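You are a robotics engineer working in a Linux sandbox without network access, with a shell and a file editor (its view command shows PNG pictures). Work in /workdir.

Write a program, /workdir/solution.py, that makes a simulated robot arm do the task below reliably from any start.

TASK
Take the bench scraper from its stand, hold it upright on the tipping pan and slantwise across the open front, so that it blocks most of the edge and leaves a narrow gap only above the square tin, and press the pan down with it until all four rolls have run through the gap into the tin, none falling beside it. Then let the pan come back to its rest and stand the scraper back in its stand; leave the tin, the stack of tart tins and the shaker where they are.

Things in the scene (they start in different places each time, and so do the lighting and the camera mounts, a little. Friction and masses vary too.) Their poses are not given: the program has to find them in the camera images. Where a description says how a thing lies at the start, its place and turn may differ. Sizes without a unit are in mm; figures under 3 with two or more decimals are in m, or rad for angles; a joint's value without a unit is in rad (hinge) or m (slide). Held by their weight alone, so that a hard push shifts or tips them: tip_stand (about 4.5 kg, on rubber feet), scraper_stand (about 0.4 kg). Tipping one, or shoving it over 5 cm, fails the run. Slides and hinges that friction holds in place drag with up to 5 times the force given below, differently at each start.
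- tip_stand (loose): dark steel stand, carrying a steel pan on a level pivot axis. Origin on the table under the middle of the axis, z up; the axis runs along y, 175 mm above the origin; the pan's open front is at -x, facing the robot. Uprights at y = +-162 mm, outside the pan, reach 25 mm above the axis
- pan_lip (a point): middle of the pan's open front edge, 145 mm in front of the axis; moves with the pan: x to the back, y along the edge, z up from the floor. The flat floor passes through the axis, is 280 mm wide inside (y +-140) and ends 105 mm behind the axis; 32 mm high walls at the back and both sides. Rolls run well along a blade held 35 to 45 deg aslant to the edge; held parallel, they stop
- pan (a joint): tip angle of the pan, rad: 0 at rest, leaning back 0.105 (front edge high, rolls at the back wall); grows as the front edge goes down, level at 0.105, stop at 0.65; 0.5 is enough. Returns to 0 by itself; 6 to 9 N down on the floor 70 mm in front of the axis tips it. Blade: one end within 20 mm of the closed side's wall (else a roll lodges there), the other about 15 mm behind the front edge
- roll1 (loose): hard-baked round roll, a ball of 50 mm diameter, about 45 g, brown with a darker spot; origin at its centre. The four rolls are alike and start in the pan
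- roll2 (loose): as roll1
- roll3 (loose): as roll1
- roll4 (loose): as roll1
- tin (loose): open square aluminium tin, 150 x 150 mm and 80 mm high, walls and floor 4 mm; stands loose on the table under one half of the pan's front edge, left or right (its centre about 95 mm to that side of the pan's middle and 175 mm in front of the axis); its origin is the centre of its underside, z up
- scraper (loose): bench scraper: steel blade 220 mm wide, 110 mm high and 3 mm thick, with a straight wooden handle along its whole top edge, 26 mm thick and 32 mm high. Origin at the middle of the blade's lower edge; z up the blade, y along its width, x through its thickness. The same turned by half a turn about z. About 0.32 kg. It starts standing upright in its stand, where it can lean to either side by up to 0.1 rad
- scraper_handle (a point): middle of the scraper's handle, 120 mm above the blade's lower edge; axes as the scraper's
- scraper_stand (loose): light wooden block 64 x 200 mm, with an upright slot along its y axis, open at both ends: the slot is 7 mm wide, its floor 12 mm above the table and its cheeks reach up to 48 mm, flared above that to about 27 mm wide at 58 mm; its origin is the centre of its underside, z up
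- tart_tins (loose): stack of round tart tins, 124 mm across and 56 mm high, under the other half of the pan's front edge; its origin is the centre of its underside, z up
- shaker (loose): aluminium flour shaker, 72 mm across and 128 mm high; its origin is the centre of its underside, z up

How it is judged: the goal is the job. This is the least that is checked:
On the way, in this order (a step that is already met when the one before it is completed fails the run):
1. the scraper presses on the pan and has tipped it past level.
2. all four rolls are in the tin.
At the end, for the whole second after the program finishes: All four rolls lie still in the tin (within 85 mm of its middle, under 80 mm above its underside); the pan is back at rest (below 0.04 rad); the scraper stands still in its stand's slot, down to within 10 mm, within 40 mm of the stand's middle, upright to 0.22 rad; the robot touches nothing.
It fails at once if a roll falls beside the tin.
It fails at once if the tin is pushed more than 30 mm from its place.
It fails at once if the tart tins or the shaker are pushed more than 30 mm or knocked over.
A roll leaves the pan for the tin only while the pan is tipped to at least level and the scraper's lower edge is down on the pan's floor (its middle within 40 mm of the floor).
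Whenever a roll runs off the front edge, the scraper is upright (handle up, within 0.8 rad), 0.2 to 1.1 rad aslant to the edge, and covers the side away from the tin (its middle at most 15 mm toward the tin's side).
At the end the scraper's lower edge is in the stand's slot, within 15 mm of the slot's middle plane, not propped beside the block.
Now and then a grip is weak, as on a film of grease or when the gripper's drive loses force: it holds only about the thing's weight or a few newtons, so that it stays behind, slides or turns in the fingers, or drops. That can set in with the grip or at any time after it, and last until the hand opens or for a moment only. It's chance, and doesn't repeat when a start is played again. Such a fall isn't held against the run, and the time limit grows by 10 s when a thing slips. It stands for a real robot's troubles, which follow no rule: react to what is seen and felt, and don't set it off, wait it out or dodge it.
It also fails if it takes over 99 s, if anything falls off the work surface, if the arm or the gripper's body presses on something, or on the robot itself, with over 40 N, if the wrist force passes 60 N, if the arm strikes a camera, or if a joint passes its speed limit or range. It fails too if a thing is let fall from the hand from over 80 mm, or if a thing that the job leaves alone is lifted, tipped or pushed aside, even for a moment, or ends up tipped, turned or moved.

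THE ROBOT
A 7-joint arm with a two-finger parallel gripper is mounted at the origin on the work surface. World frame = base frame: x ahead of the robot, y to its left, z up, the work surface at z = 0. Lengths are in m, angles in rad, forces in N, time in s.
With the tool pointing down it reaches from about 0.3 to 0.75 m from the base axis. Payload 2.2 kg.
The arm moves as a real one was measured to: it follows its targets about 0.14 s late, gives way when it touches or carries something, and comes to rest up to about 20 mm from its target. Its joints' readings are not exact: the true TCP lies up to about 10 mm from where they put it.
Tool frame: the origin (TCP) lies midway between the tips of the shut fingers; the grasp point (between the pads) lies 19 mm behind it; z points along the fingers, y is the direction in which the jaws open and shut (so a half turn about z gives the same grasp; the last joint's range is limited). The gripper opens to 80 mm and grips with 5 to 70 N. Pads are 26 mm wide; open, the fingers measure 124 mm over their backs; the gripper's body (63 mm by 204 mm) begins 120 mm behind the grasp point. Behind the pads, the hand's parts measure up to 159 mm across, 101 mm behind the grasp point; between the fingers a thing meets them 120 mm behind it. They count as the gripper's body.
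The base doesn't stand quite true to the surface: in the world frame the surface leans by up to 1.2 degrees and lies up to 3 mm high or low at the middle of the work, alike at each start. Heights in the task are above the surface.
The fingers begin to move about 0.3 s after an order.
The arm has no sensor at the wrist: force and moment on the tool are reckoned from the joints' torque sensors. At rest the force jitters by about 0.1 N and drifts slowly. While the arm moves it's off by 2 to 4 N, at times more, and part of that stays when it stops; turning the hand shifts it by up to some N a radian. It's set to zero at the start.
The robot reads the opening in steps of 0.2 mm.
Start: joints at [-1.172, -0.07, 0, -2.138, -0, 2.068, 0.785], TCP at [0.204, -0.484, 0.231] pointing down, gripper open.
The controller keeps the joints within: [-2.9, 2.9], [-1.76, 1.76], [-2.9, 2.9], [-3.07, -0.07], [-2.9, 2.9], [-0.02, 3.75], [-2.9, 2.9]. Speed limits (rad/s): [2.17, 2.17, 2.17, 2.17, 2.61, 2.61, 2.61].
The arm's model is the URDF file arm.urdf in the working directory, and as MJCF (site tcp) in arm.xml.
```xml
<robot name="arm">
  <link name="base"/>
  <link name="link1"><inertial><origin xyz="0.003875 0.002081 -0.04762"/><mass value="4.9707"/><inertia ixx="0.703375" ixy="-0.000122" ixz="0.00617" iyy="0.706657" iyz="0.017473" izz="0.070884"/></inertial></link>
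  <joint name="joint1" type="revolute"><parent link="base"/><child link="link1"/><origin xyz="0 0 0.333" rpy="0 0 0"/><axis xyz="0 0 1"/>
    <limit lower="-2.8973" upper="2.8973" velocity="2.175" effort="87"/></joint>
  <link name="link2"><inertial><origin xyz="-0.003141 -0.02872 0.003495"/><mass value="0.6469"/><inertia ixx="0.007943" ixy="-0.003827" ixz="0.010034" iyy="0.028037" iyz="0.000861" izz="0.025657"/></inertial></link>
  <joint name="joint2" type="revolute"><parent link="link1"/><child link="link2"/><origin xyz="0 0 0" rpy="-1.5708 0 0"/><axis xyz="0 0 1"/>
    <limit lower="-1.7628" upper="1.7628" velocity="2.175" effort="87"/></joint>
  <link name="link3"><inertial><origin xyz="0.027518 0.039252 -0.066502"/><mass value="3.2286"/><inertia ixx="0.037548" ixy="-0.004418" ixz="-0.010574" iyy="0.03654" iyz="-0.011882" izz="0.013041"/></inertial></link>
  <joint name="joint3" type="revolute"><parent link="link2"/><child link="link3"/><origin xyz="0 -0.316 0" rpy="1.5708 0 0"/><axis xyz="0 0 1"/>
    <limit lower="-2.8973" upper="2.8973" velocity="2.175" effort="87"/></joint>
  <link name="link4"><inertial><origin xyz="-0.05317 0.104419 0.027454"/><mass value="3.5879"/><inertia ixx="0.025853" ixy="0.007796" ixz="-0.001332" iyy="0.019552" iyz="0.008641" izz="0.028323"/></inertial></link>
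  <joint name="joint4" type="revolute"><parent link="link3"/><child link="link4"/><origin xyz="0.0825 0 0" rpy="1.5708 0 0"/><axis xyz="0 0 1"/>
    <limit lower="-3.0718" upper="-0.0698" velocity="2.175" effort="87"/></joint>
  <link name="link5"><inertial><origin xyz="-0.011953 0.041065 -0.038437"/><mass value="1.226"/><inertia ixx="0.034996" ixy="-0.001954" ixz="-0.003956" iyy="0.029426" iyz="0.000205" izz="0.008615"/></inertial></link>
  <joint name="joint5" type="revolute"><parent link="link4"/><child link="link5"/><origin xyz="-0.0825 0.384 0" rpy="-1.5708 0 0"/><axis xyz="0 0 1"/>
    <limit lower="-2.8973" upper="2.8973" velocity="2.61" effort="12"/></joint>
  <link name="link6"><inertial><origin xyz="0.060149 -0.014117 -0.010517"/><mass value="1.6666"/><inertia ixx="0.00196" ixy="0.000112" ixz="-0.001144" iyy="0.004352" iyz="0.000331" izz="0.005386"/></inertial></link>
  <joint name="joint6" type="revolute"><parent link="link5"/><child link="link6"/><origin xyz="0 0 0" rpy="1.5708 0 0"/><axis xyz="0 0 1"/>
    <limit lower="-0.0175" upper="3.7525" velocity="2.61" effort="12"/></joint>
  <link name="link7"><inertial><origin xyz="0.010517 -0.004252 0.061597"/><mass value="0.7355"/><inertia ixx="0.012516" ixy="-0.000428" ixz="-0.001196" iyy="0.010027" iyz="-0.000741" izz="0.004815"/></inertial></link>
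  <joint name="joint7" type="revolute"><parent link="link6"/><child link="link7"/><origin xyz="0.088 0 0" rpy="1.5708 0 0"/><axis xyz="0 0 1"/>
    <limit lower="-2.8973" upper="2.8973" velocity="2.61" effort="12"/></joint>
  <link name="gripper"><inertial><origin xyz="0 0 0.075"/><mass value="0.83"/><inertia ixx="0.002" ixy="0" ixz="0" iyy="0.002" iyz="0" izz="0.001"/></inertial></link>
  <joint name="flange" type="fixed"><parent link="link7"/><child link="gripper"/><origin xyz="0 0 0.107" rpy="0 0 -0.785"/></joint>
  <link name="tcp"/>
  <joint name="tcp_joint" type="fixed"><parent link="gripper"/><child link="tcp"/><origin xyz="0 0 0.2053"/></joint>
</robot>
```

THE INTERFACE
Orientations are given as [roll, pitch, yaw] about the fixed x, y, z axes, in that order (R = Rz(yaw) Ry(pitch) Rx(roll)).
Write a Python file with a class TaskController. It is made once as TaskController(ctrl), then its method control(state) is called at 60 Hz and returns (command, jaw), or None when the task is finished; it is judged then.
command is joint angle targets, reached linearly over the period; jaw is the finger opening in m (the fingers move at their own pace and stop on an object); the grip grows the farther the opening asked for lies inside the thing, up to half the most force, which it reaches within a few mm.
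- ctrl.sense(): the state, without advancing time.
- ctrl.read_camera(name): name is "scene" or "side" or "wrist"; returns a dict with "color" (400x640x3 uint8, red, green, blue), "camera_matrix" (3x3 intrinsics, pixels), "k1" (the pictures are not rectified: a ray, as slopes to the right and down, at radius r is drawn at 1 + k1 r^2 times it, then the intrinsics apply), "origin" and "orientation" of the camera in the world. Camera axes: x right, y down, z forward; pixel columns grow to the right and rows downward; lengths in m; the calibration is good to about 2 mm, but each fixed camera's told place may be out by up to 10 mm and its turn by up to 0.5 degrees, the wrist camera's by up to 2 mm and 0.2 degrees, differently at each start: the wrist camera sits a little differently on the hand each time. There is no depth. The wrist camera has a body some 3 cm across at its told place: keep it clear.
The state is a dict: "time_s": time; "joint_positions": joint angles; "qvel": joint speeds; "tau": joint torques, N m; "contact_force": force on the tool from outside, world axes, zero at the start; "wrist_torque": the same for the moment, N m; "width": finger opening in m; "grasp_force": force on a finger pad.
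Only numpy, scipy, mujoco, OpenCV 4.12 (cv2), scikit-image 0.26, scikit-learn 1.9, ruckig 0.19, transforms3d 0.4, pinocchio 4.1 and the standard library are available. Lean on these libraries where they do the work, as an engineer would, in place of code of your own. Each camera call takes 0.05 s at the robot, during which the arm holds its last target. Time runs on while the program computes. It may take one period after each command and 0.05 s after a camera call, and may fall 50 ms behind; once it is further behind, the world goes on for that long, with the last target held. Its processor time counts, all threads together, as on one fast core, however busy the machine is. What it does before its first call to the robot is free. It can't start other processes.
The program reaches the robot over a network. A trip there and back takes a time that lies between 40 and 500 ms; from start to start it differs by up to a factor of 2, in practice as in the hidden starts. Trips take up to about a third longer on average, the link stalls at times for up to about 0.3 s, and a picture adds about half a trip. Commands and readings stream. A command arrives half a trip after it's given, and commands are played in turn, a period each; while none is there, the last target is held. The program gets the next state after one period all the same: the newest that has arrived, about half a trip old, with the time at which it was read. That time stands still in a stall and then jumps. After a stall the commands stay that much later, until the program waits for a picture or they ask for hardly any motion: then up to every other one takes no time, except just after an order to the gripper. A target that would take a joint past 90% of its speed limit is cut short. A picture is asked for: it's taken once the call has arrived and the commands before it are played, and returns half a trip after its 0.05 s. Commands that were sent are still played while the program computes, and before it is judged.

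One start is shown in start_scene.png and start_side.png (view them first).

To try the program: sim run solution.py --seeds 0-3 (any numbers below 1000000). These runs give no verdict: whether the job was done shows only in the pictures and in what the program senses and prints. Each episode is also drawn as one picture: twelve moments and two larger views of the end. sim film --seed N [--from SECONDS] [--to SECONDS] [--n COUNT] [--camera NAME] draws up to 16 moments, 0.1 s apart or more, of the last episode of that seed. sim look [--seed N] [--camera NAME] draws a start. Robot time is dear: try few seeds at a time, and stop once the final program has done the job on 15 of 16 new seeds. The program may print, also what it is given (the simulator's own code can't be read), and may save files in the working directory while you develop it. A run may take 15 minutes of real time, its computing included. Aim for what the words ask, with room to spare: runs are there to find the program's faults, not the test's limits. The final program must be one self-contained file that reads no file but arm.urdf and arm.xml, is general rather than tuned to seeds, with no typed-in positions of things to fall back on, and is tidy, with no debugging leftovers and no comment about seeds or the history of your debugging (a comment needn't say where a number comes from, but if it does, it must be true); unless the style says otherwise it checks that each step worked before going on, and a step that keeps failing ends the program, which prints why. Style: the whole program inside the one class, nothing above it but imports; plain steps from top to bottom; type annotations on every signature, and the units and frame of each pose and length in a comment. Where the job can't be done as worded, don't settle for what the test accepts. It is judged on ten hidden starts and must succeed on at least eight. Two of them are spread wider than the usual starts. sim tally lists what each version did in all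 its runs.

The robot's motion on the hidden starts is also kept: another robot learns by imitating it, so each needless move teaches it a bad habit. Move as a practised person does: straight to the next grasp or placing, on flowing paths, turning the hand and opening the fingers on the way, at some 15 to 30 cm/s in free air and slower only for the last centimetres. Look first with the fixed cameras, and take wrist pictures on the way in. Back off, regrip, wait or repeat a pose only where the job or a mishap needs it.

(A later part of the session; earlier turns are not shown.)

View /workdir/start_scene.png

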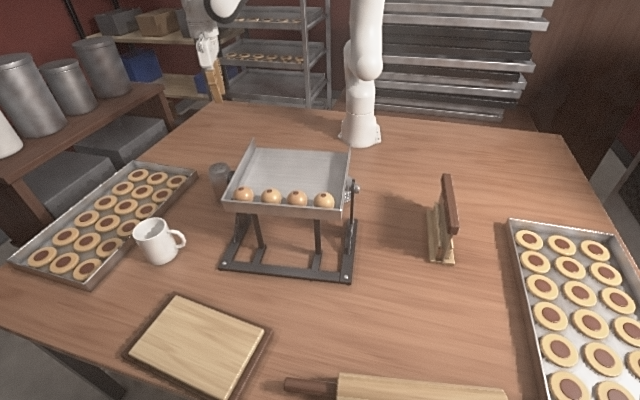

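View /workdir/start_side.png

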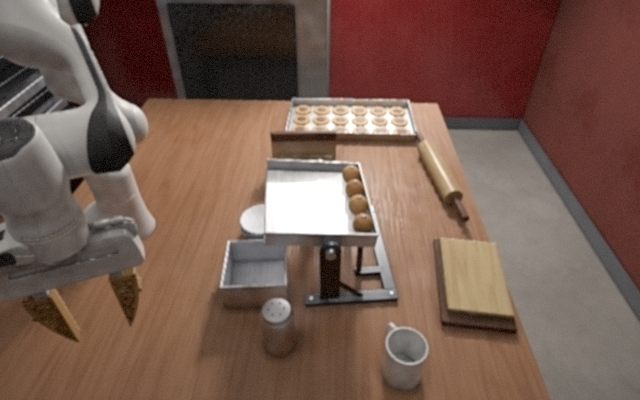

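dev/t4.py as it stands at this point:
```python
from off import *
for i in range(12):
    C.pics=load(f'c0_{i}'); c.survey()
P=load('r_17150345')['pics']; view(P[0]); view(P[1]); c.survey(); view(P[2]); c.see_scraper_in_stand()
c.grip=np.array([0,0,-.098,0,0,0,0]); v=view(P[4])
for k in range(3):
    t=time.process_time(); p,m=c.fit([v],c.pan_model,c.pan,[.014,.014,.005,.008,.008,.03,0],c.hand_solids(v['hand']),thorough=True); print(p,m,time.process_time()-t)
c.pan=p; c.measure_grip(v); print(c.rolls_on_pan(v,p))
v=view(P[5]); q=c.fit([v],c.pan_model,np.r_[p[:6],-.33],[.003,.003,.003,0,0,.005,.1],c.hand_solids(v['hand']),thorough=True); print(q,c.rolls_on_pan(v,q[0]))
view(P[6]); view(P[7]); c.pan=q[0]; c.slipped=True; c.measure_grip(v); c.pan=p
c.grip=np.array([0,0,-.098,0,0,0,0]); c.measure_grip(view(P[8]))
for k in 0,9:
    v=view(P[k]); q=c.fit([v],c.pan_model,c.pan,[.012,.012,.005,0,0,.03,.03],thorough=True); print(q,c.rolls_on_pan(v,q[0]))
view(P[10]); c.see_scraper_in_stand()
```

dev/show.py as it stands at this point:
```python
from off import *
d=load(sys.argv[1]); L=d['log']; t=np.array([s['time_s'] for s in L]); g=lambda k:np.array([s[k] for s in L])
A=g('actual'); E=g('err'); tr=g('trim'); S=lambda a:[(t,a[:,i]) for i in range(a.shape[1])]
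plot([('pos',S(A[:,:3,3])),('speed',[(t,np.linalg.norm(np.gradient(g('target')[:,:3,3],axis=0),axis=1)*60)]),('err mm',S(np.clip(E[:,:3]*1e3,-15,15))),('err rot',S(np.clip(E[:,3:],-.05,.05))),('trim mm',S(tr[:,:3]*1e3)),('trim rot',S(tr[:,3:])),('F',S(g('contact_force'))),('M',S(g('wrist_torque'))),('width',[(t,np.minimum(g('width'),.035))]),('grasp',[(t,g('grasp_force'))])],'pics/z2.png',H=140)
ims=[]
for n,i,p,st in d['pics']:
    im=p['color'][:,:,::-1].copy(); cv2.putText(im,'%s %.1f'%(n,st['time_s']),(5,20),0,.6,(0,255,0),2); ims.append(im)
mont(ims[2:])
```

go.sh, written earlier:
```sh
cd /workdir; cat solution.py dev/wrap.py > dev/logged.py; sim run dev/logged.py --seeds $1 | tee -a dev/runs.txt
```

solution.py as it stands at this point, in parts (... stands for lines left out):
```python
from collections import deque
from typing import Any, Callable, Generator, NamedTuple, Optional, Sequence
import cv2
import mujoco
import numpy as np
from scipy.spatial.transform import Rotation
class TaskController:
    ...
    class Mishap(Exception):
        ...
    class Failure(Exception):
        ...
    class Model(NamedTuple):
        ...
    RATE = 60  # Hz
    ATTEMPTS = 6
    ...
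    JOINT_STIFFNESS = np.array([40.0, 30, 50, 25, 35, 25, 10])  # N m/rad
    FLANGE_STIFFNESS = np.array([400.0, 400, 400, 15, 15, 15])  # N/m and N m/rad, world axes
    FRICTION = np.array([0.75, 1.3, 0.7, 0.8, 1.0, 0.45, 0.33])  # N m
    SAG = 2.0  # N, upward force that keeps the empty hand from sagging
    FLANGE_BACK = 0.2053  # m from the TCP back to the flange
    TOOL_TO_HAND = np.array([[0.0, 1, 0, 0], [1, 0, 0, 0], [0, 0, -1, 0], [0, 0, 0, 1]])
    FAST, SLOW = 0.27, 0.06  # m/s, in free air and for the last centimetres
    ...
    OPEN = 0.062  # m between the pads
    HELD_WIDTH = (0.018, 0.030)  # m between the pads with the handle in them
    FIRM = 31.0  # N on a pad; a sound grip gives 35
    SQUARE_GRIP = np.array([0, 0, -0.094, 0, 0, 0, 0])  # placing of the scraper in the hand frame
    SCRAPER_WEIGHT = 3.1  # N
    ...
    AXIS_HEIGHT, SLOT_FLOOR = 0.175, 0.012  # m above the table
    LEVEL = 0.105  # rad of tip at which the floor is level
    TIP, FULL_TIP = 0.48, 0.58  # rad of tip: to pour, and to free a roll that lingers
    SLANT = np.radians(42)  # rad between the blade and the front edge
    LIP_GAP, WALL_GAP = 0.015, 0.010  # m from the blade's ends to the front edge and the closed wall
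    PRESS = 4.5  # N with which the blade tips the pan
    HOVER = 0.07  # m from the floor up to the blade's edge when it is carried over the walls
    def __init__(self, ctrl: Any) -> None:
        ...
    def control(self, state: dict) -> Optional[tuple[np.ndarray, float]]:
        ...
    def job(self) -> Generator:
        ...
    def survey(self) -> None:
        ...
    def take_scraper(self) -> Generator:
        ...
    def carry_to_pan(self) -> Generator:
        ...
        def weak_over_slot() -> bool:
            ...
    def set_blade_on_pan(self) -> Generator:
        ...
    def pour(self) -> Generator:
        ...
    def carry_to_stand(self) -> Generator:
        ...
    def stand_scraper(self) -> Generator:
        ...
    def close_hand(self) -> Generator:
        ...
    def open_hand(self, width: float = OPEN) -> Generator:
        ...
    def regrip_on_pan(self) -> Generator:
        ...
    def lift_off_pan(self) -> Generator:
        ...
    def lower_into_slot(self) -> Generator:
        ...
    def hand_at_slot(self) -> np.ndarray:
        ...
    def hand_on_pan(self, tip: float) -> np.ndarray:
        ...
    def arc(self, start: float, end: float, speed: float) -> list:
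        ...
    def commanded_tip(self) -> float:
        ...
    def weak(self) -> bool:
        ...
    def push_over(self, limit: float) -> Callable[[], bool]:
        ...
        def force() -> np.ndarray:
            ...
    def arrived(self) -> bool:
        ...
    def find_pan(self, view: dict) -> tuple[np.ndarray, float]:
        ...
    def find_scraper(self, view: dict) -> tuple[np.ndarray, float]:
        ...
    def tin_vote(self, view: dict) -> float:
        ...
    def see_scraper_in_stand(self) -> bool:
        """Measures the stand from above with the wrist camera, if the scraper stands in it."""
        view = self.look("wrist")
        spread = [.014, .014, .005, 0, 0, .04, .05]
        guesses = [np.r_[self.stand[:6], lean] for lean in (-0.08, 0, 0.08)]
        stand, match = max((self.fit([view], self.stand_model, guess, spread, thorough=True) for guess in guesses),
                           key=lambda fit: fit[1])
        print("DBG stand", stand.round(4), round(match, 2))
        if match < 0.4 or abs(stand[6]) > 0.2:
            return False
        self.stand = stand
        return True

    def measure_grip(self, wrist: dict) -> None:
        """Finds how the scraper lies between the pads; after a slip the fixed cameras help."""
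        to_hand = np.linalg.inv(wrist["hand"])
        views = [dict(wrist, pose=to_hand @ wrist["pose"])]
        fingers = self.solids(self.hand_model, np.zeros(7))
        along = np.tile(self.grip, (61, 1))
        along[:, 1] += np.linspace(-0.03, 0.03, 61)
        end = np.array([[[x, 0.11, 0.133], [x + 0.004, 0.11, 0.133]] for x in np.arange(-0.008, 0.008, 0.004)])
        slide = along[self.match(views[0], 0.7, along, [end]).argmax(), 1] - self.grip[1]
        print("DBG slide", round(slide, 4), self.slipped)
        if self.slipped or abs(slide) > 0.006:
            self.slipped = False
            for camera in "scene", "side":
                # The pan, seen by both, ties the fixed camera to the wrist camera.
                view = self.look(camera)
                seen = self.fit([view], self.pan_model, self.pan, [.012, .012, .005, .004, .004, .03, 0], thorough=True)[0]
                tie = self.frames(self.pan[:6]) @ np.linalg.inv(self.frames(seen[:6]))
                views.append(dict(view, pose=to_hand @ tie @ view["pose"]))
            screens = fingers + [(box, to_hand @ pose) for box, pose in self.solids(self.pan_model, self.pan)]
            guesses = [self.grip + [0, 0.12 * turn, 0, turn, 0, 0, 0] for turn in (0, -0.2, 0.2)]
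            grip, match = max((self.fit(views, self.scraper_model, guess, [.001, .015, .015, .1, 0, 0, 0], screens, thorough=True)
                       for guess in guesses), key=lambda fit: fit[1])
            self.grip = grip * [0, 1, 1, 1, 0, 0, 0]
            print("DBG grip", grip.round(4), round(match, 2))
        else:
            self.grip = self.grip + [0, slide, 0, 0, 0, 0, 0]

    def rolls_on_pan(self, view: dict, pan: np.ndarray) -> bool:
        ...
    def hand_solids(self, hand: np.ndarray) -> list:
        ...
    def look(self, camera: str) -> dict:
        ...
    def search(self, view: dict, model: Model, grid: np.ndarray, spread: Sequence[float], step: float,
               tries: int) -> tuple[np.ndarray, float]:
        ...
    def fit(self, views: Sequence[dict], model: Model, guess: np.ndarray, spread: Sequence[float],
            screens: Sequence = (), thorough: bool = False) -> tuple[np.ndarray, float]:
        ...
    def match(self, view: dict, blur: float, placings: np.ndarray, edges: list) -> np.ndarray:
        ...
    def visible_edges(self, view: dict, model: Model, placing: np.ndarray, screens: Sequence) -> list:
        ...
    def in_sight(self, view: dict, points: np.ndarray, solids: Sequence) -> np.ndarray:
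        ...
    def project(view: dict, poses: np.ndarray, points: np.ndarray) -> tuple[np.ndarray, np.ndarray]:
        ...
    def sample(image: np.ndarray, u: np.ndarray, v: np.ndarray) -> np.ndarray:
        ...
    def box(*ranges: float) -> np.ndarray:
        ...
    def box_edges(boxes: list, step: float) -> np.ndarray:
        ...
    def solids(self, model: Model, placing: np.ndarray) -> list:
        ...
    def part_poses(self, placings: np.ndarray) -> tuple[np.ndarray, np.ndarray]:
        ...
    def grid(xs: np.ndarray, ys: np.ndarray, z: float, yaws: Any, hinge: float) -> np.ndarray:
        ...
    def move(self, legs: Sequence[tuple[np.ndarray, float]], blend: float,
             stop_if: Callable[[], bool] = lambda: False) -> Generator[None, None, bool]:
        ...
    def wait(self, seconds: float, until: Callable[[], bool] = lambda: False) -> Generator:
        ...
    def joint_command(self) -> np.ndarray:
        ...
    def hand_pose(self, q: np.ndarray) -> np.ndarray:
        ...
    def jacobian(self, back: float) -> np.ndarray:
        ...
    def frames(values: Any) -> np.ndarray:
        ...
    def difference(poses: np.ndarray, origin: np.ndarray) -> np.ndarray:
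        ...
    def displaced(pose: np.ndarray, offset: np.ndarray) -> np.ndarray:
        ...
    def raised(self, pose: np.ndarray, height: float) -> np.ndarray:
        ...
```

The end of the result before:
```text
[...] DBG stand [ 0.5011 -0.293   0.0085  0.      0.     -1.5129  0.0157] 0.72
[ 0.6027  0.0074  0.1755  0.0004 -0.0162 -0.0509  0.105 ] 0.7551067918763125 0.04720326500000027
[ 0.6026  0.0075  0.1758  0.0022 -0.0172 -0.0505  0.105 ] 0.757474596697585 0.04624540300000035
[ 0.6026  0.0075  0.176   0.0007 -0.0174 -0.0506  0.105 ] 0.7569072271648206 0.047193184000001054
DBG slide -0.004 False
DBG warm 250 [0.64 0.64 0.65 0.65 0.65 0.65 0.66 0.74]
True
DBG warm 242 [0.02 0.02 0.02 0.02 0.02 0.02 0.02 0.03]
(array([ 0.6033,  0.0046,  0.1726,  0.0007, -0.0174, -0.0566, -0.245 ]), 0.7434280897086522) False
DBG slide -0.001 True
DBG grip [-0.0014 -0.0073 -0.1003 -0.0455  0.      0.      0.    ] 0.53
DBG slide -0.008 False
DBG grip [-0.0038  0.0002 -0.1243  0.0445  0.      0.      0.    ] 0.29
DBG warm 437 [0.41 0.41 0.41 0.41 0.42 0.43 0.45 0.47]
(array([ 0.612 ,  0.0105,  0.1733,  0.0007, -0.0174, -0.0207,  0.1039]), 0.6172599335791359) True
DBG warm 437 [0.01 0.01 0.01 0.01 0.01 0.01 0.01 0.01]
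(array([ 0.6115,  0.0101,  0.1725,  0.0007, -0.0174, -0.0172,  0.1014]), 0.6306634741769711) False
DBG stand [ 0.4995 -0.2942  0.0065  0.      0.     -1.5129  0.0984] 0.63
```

```bash
cd /workdir; cat >> dev/t4.py <<'E'
print('----'); ims=[]
c.grip=np.array([0,0,-.098,0,0,0,0])
for k in 5,6,7:
    v=view(P[k]); r=max((c.fit([v],c.pan_model,np.r_[p[:6],a],[.01,.01,.005,0,0,.02,.05],c.hand_solids(v['hand']),thorough=True) for a in(-.2,-.3,-.4)),key=lambda f:f[1]); print(r)
    S=np.linalg.inv(c.part_poses(r[0])[1])@v['hand']@c.frames(c.grip[:6]); print(S@[0,.11,0,1],S@[0,-.11,0,1])
    im=cv2.resize(v['color'][:,:,::-1],None,fx=3,fy=3,interpolation=cv2.INTER_CUBIC); draw(im,v,c.pan_model,r[0],3)
    from scipy.spatial.transform import Rotation as R
    T=c.frames(r[0][:6])@np.linalg.inv(c.frames(p[:6]))@v['hand']@c.frames(c.grip[:6]) if k>5 else v['hand']@c.frames(c.grip[:6])
    draw(im,v,c.scraper_model,np.r_[T[:3,3],R.from_matrix(T[:3,:3]).as_euler('xyz'),0],3,(255,0,0)); ims.append(im[100:900,500:1400])
mont(ims,2)
for k in 3,4,5,8:
    w=view(P[k]); v=dict(w,pose=np.linalg.inv(w['hand'])@w['pose']); along=np.tile(c.grip,(21,1)); along[:,1]+=np.linspace(-.01,.01,21)
    end = np.array([[[x, 0.11, 0.133], [x + 0.004, 0.11, 0.133]] for x in np.arange(-0.008, 0.008, 0.004)])
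    print(c.match(v,.7,along,[end]).round(2))
E
python dev/t4.py | sed -n '/----/,$p'
```

View /workdir/pics/z.png

```text
----
(array([ 0.6032,  0.0046,  0.1728,  0.0007, -0.0174, -0.0576, -0.246 ]), 0.7471776487780553)
[0.015  0.1342 0.0083 1.    ] [-0.1266 -0.0332 -0.0088  1.    ]
(array([ 0.6095,  0.0052,  0.1729,  0.0007, -0.0174, -0.0394, -0.2922]), 0.6048857143947056)
[0.0117 0.1331 0.0087 1.    ] [-0.1335 -0.0319 -0.0009  1.    ]
(array([ 0.6105,  0.0115,  0.1721,  0.0007, -0.0174, -0.0255, -0.2966]), 0.581693159995906)
[0.0129 0.1266 0.009  1.    ] [-0.1344 -0.0365  0.0008  1.    ]
[-0.42 -0.1   0.36  0.46  0.1   0.7   0.59  0.55  0.24  0.17  0.11  0.05  0.1   0.14  0.15  0.11  0.14  0.12  0.19  0.2   0.26]
[-0.36 -0.3  -0.18 -0.27 -0.14  0.43  0.7   0.53  0.01  0.25  0.31  0.11 -0.11 -0.14 -0.1  -0.07 -0.03 -0.04 -0.05 -0.01 -0.  ]
[-0.13  0.15 -0.04 -0.09  0.34  0.71  0.58  0.16  0.02  0.07  0.    0.17  0.2   0.24  0.14  0.06 -0.01 -0.   -0.03  0.   -0.02]
[-0.31  0.18  0.55  0.33  0.45  0.55  0.5   0.22  0.13  0.09  0.17  0.11  0.14  0.22  0.22  0.03  0.11  0.23  0.26  0.28  0.33]
```

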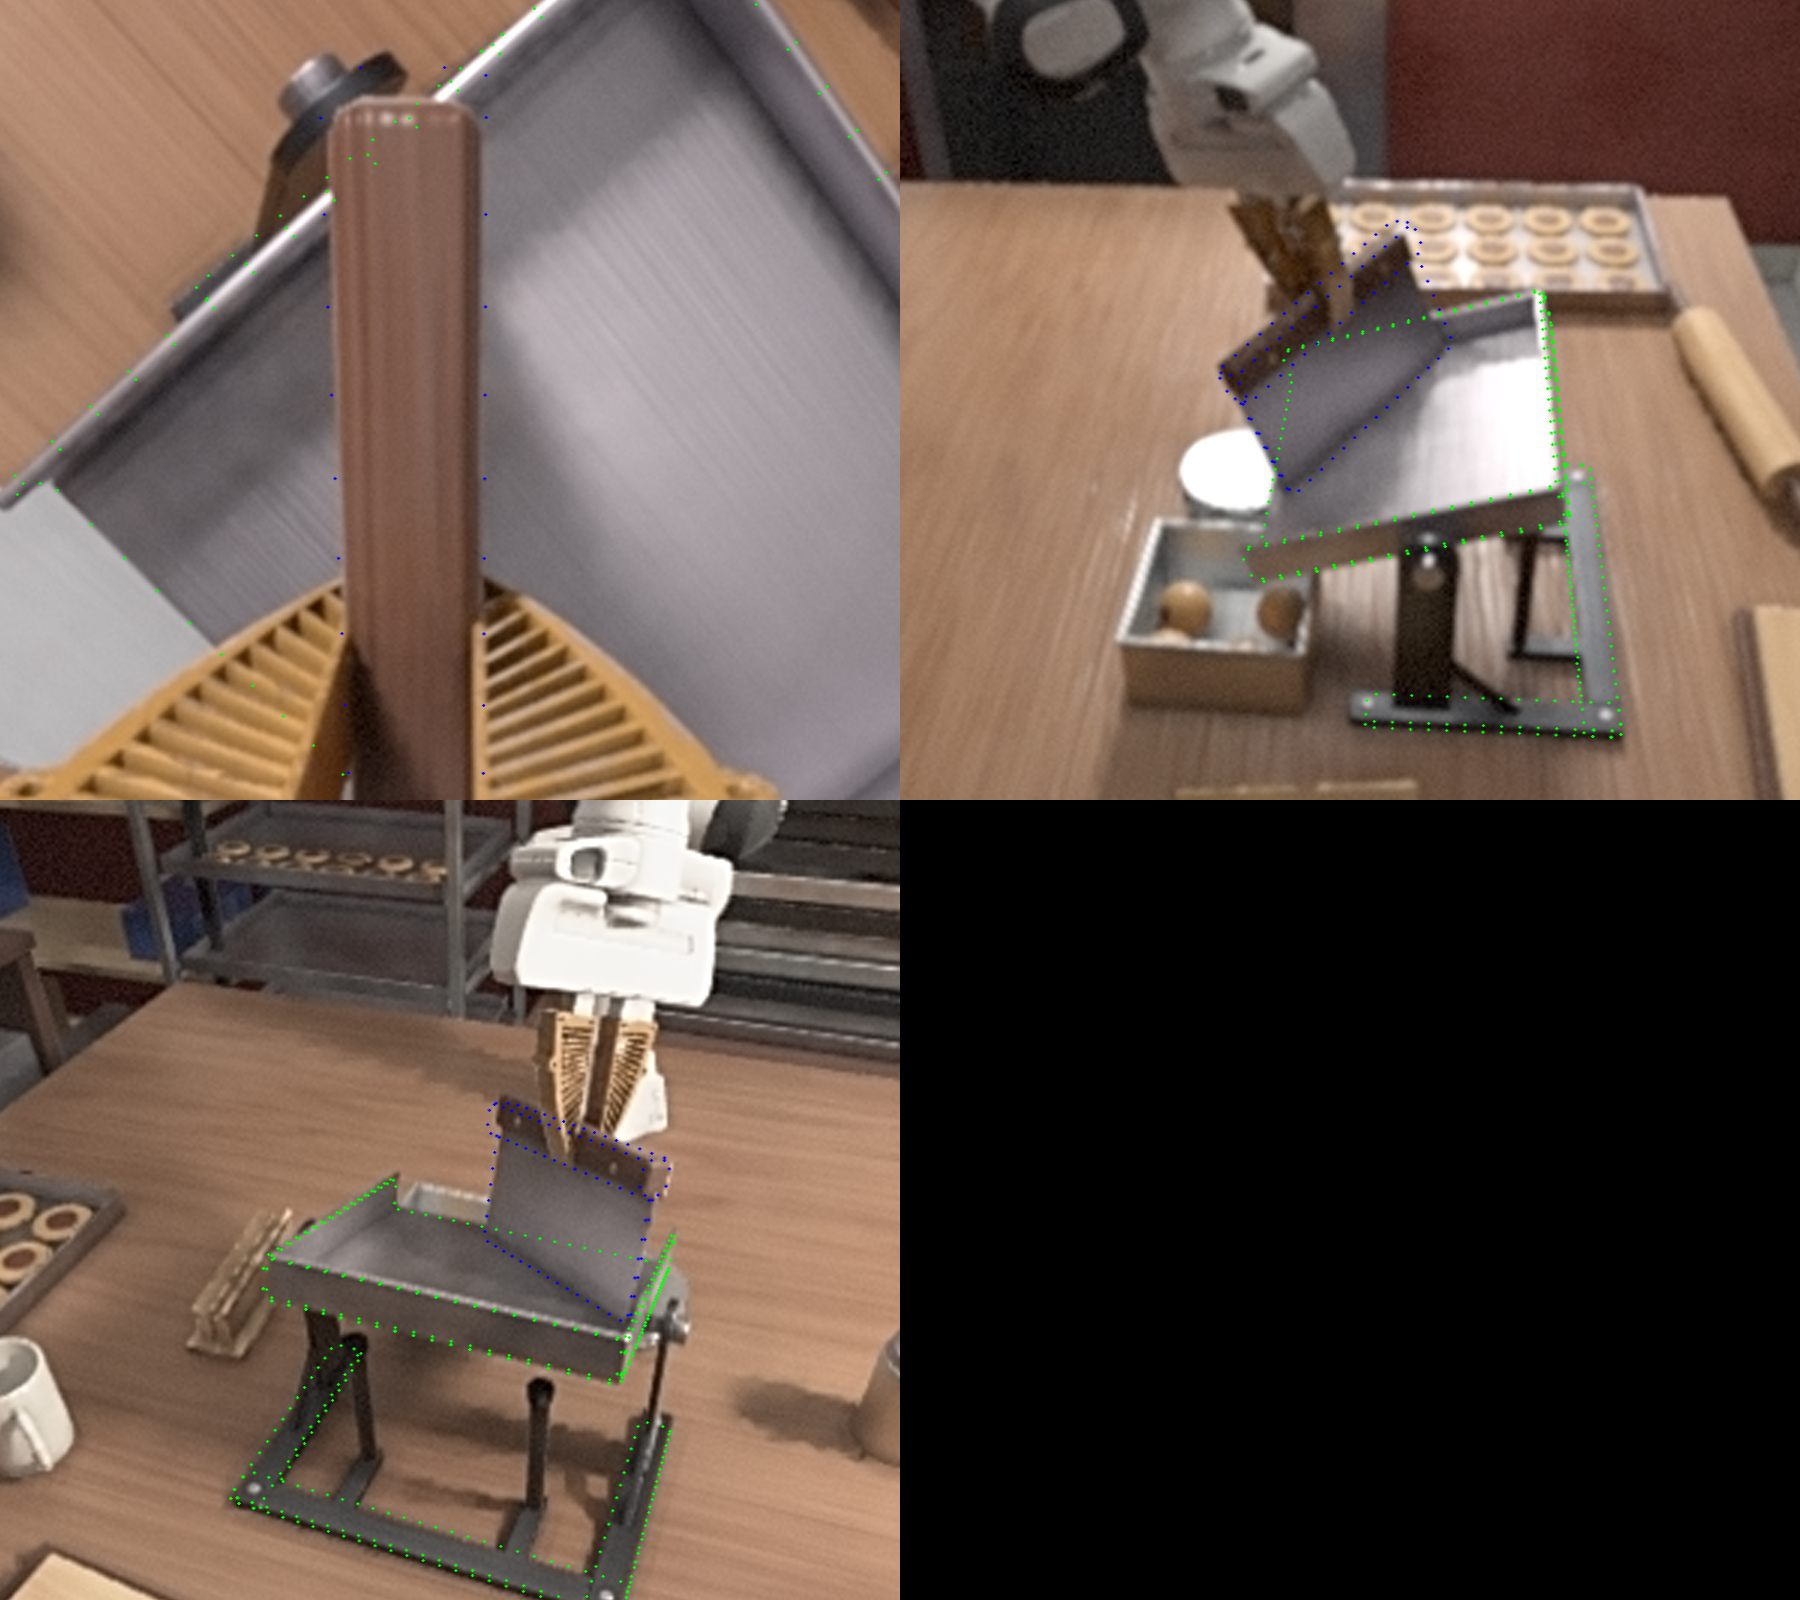

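```bash
cd /workdir; python - <<'E'
s=open('solution.py').read()
s=s.replace("spread = [.014, .014, .005, 0, 0, .04, .05]","spread = [.014, .014, .005, .012, 0, .04, .05]")
s=s.replace("""        else:
            self.grip = self.grip + [0, slide, 0, 0, 0, 0, 0]
""","").replace("abs(slide) > 0.006","abs(slide) > 0.008")
open('solution.py','w').write(s)
E
bash dev/go.sh 0-3
```

```text
seed 0: ran (30.93 s, 1.33 s of it while the program computed)
  peaks (forces smoothed over 0.04 s; joint_speed as a share of its limit): {'wrist_N': 5.76, 'joint_speed': 0.39}
  printed:
    DBG survey [ 0.625 -0.121  0.179  0.     0.    -0.238  0.105] [ 0.397  0.338  0.011  0.     0.    -1.745  0.011] 0.57 0.51 0.63
    DBG stand [ 0.4197  0.3322  0.0103  0.0287  0.     -1.7804  0.0117] 0.77
    DBG pan [ 0.6284 -0.1273  0.1774  0.008   0.0142 -0.26    0.105 ] 0.69
    DBG slide 0.001 False
    DBG tip 0.157 rear [ 0.0196 -0.1262  0.0216] front [-0.1199  0.0365 -0.0282] False
    DBG warm 218 [0.01 0.01 0.01 0.01 0.01 0.02 0.02 0.02]
    DBG tip 0.269 rear [ 0.0197 -0.125   0.0147] front [-0.1214  0.0372 -0.032 ] True
    DBG slide 0.002 False
    DBG rest 0.022
    DBG warm 437 [0.01 0.01 0.01 0.01 0.01 0.01 0.01 0.02]
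    DBG stand [ 0.42    0.3319  0.0114  0.0282  0.     -1.7744  0.0135] 0.76
    Done: the pan is empty and the scraper is back in its stand.
    LOG data/r_17783232.pkl
seed 1: ran (28.92 s, 1.32 s of it while the program computed)
  peaks (forces smoothed over 0.04 s; joint_speed as a share of its limit): {'wrist_N': 4.84, 'joint_speed': 0.38}
  printed:
    DBG survey [ 0.636 -0.087  0.172  0.     0.    -0.203  0.105] [ 0.63   0.293  0.001  0.     0.    -1.51   0.024] 0.59 0.57 0.71
    DBG stand [ 0.632   0.2871  0.0046 -0.0126  0.     -1.5292  0.0105] 0.78
    DBG pan [ 0.6274 -0.0948  0.1749 -0.001   0.0133 -0.2141  0.105 ] 0.67
    DBG slide 0.002 False
    DBG warm 233 [0.03 0.04 0.05 0.05 0.07 0.08 0.09 0.09]
    DBG tip 0.298 rear [ 0.0147 -0.1291  0.002 ] front [-0.132   0.0328 -0.0239] True
    DBG slide 0.001 False
    DBG rest 0.017
    DBG warm 437 [0.01 0.01 0.01 0.01 0.01 0.01 0.01 0.01]
    DBG stand [ 0.633   0.2869 -0.0031  0.0117  0.     -1.5303  0.1032] 0.64
    Done: the pan is empty and the scraper is back in its stand.
    LOG data/r_17774445.pkl
seed 2: ran (29.17 s, 1.32 s of it while the program computed)
  peaks (forces smoothed over 0.04 s; joint_speed as a share of its limit): {'wrist_N': 4.71, 'joint_speed': 0.32}
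  printed:
    DBG survey [ 0.568 -0.102  0.175  0.     0.    -0.567  0.105] [ 0.545  0.329  0.011  0.     0.    -1.486  0.036] 0.56 0.57 0.46
    DBG stand [ 0.5517  0.3164  0.003   0.0033  0.     -1.5072  0.0087] 0.74
    DBG pan [ 0.5583 -0.1212  0.176   0.0266  0.0064 -0.6018  0.105 ] 0.76
    DBG slide 0.001 False
    DBG warm 234 [0.02 0.02 0.02 0.02 0.03 0.03 0.03 0.04]
    DBG tip 0.259 rear [ 0.0116 -0.1298  0.0038] front [-0.1321  0.0337 -0.0281] True
    DBG slide -0.002 False
    DBG rest 0.012
    DBG warm 437 [0.01 0.01 0.01 0.01 0.01 0.01 0.01 0.01]
    DBG stand [ 0.5473  0.3168 -0.0041 -0.0013  0.     -1.5118 -0.0083] 0.73
    Done: the pan is empty and the scraper is back in its stand.
    LOG data/r_17776451.pkl
seed 3: ran (25.57 s, 1.33 s of it while the program computed)
  peaks (forces smoothed over 0.04 s; joint_speed as a share of its limit): {'wrist_N': 4.52, 'joint_speed': 0.35}
  printed:
    DBG survey [ 0.611  0.011  0.174  0.     0.    -0.026  0.105] [ 0.511 -0.289  0.012  0.     0.    -1.463 -0.038] 0.62 0.36 -0.73
    DBG stand [ 0.5014 -0.2932  0.0082  0.0072  0.     -1.5132  0.0159] 0.73
    DBG pan [ 0.6026  0.0071  0.1757  0.0045 -0.0183 -0.0478  0.105 ] 0.75
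    DBG slide -0.003 False
    DBG warm 256 [0.01 0.01 0.01 0.01 0.01 0.02 0.02 0.04]
    DBG tip 0.322 rear [0.0126 0.1324 0.0073] front [-0.1317 -0.0321 -0.0159] True
    DBG slide -0.005 False
    DBG rest -0.002
    DBG warm 437 [0.01 0.01 0.01 0.01 0.01 0.01 0.01 0.02]
    DBG stand [ 0.4992 -0.2941  0.0065  0.033   0.     -1.5111  0.0986] 0.62
    Done: the pan is empty and the scraper is back in its stand.
    LOG data/r_17772444.pkl
seed 0 drawn, picture: /workdir/pics/film_21_0.png
seed 1 drawn, picture: /workdir/pics/film_21_1.png
seed 2 drawn, picture: /workdir/pics/film_21_2.png
seed 3 drawn, picture: /workdir/pics/film_21_3.png
4 run
```

```bash
cd /workdir; python dev/show.py r_17783232; sim film --seed 0 --from 14 --to 21 --n 12 --camera side
```

View /workdir/pics/z.png

View /workdir/pics/z2.png

```text
picture: /workdir/pics/part_1_0.png
```

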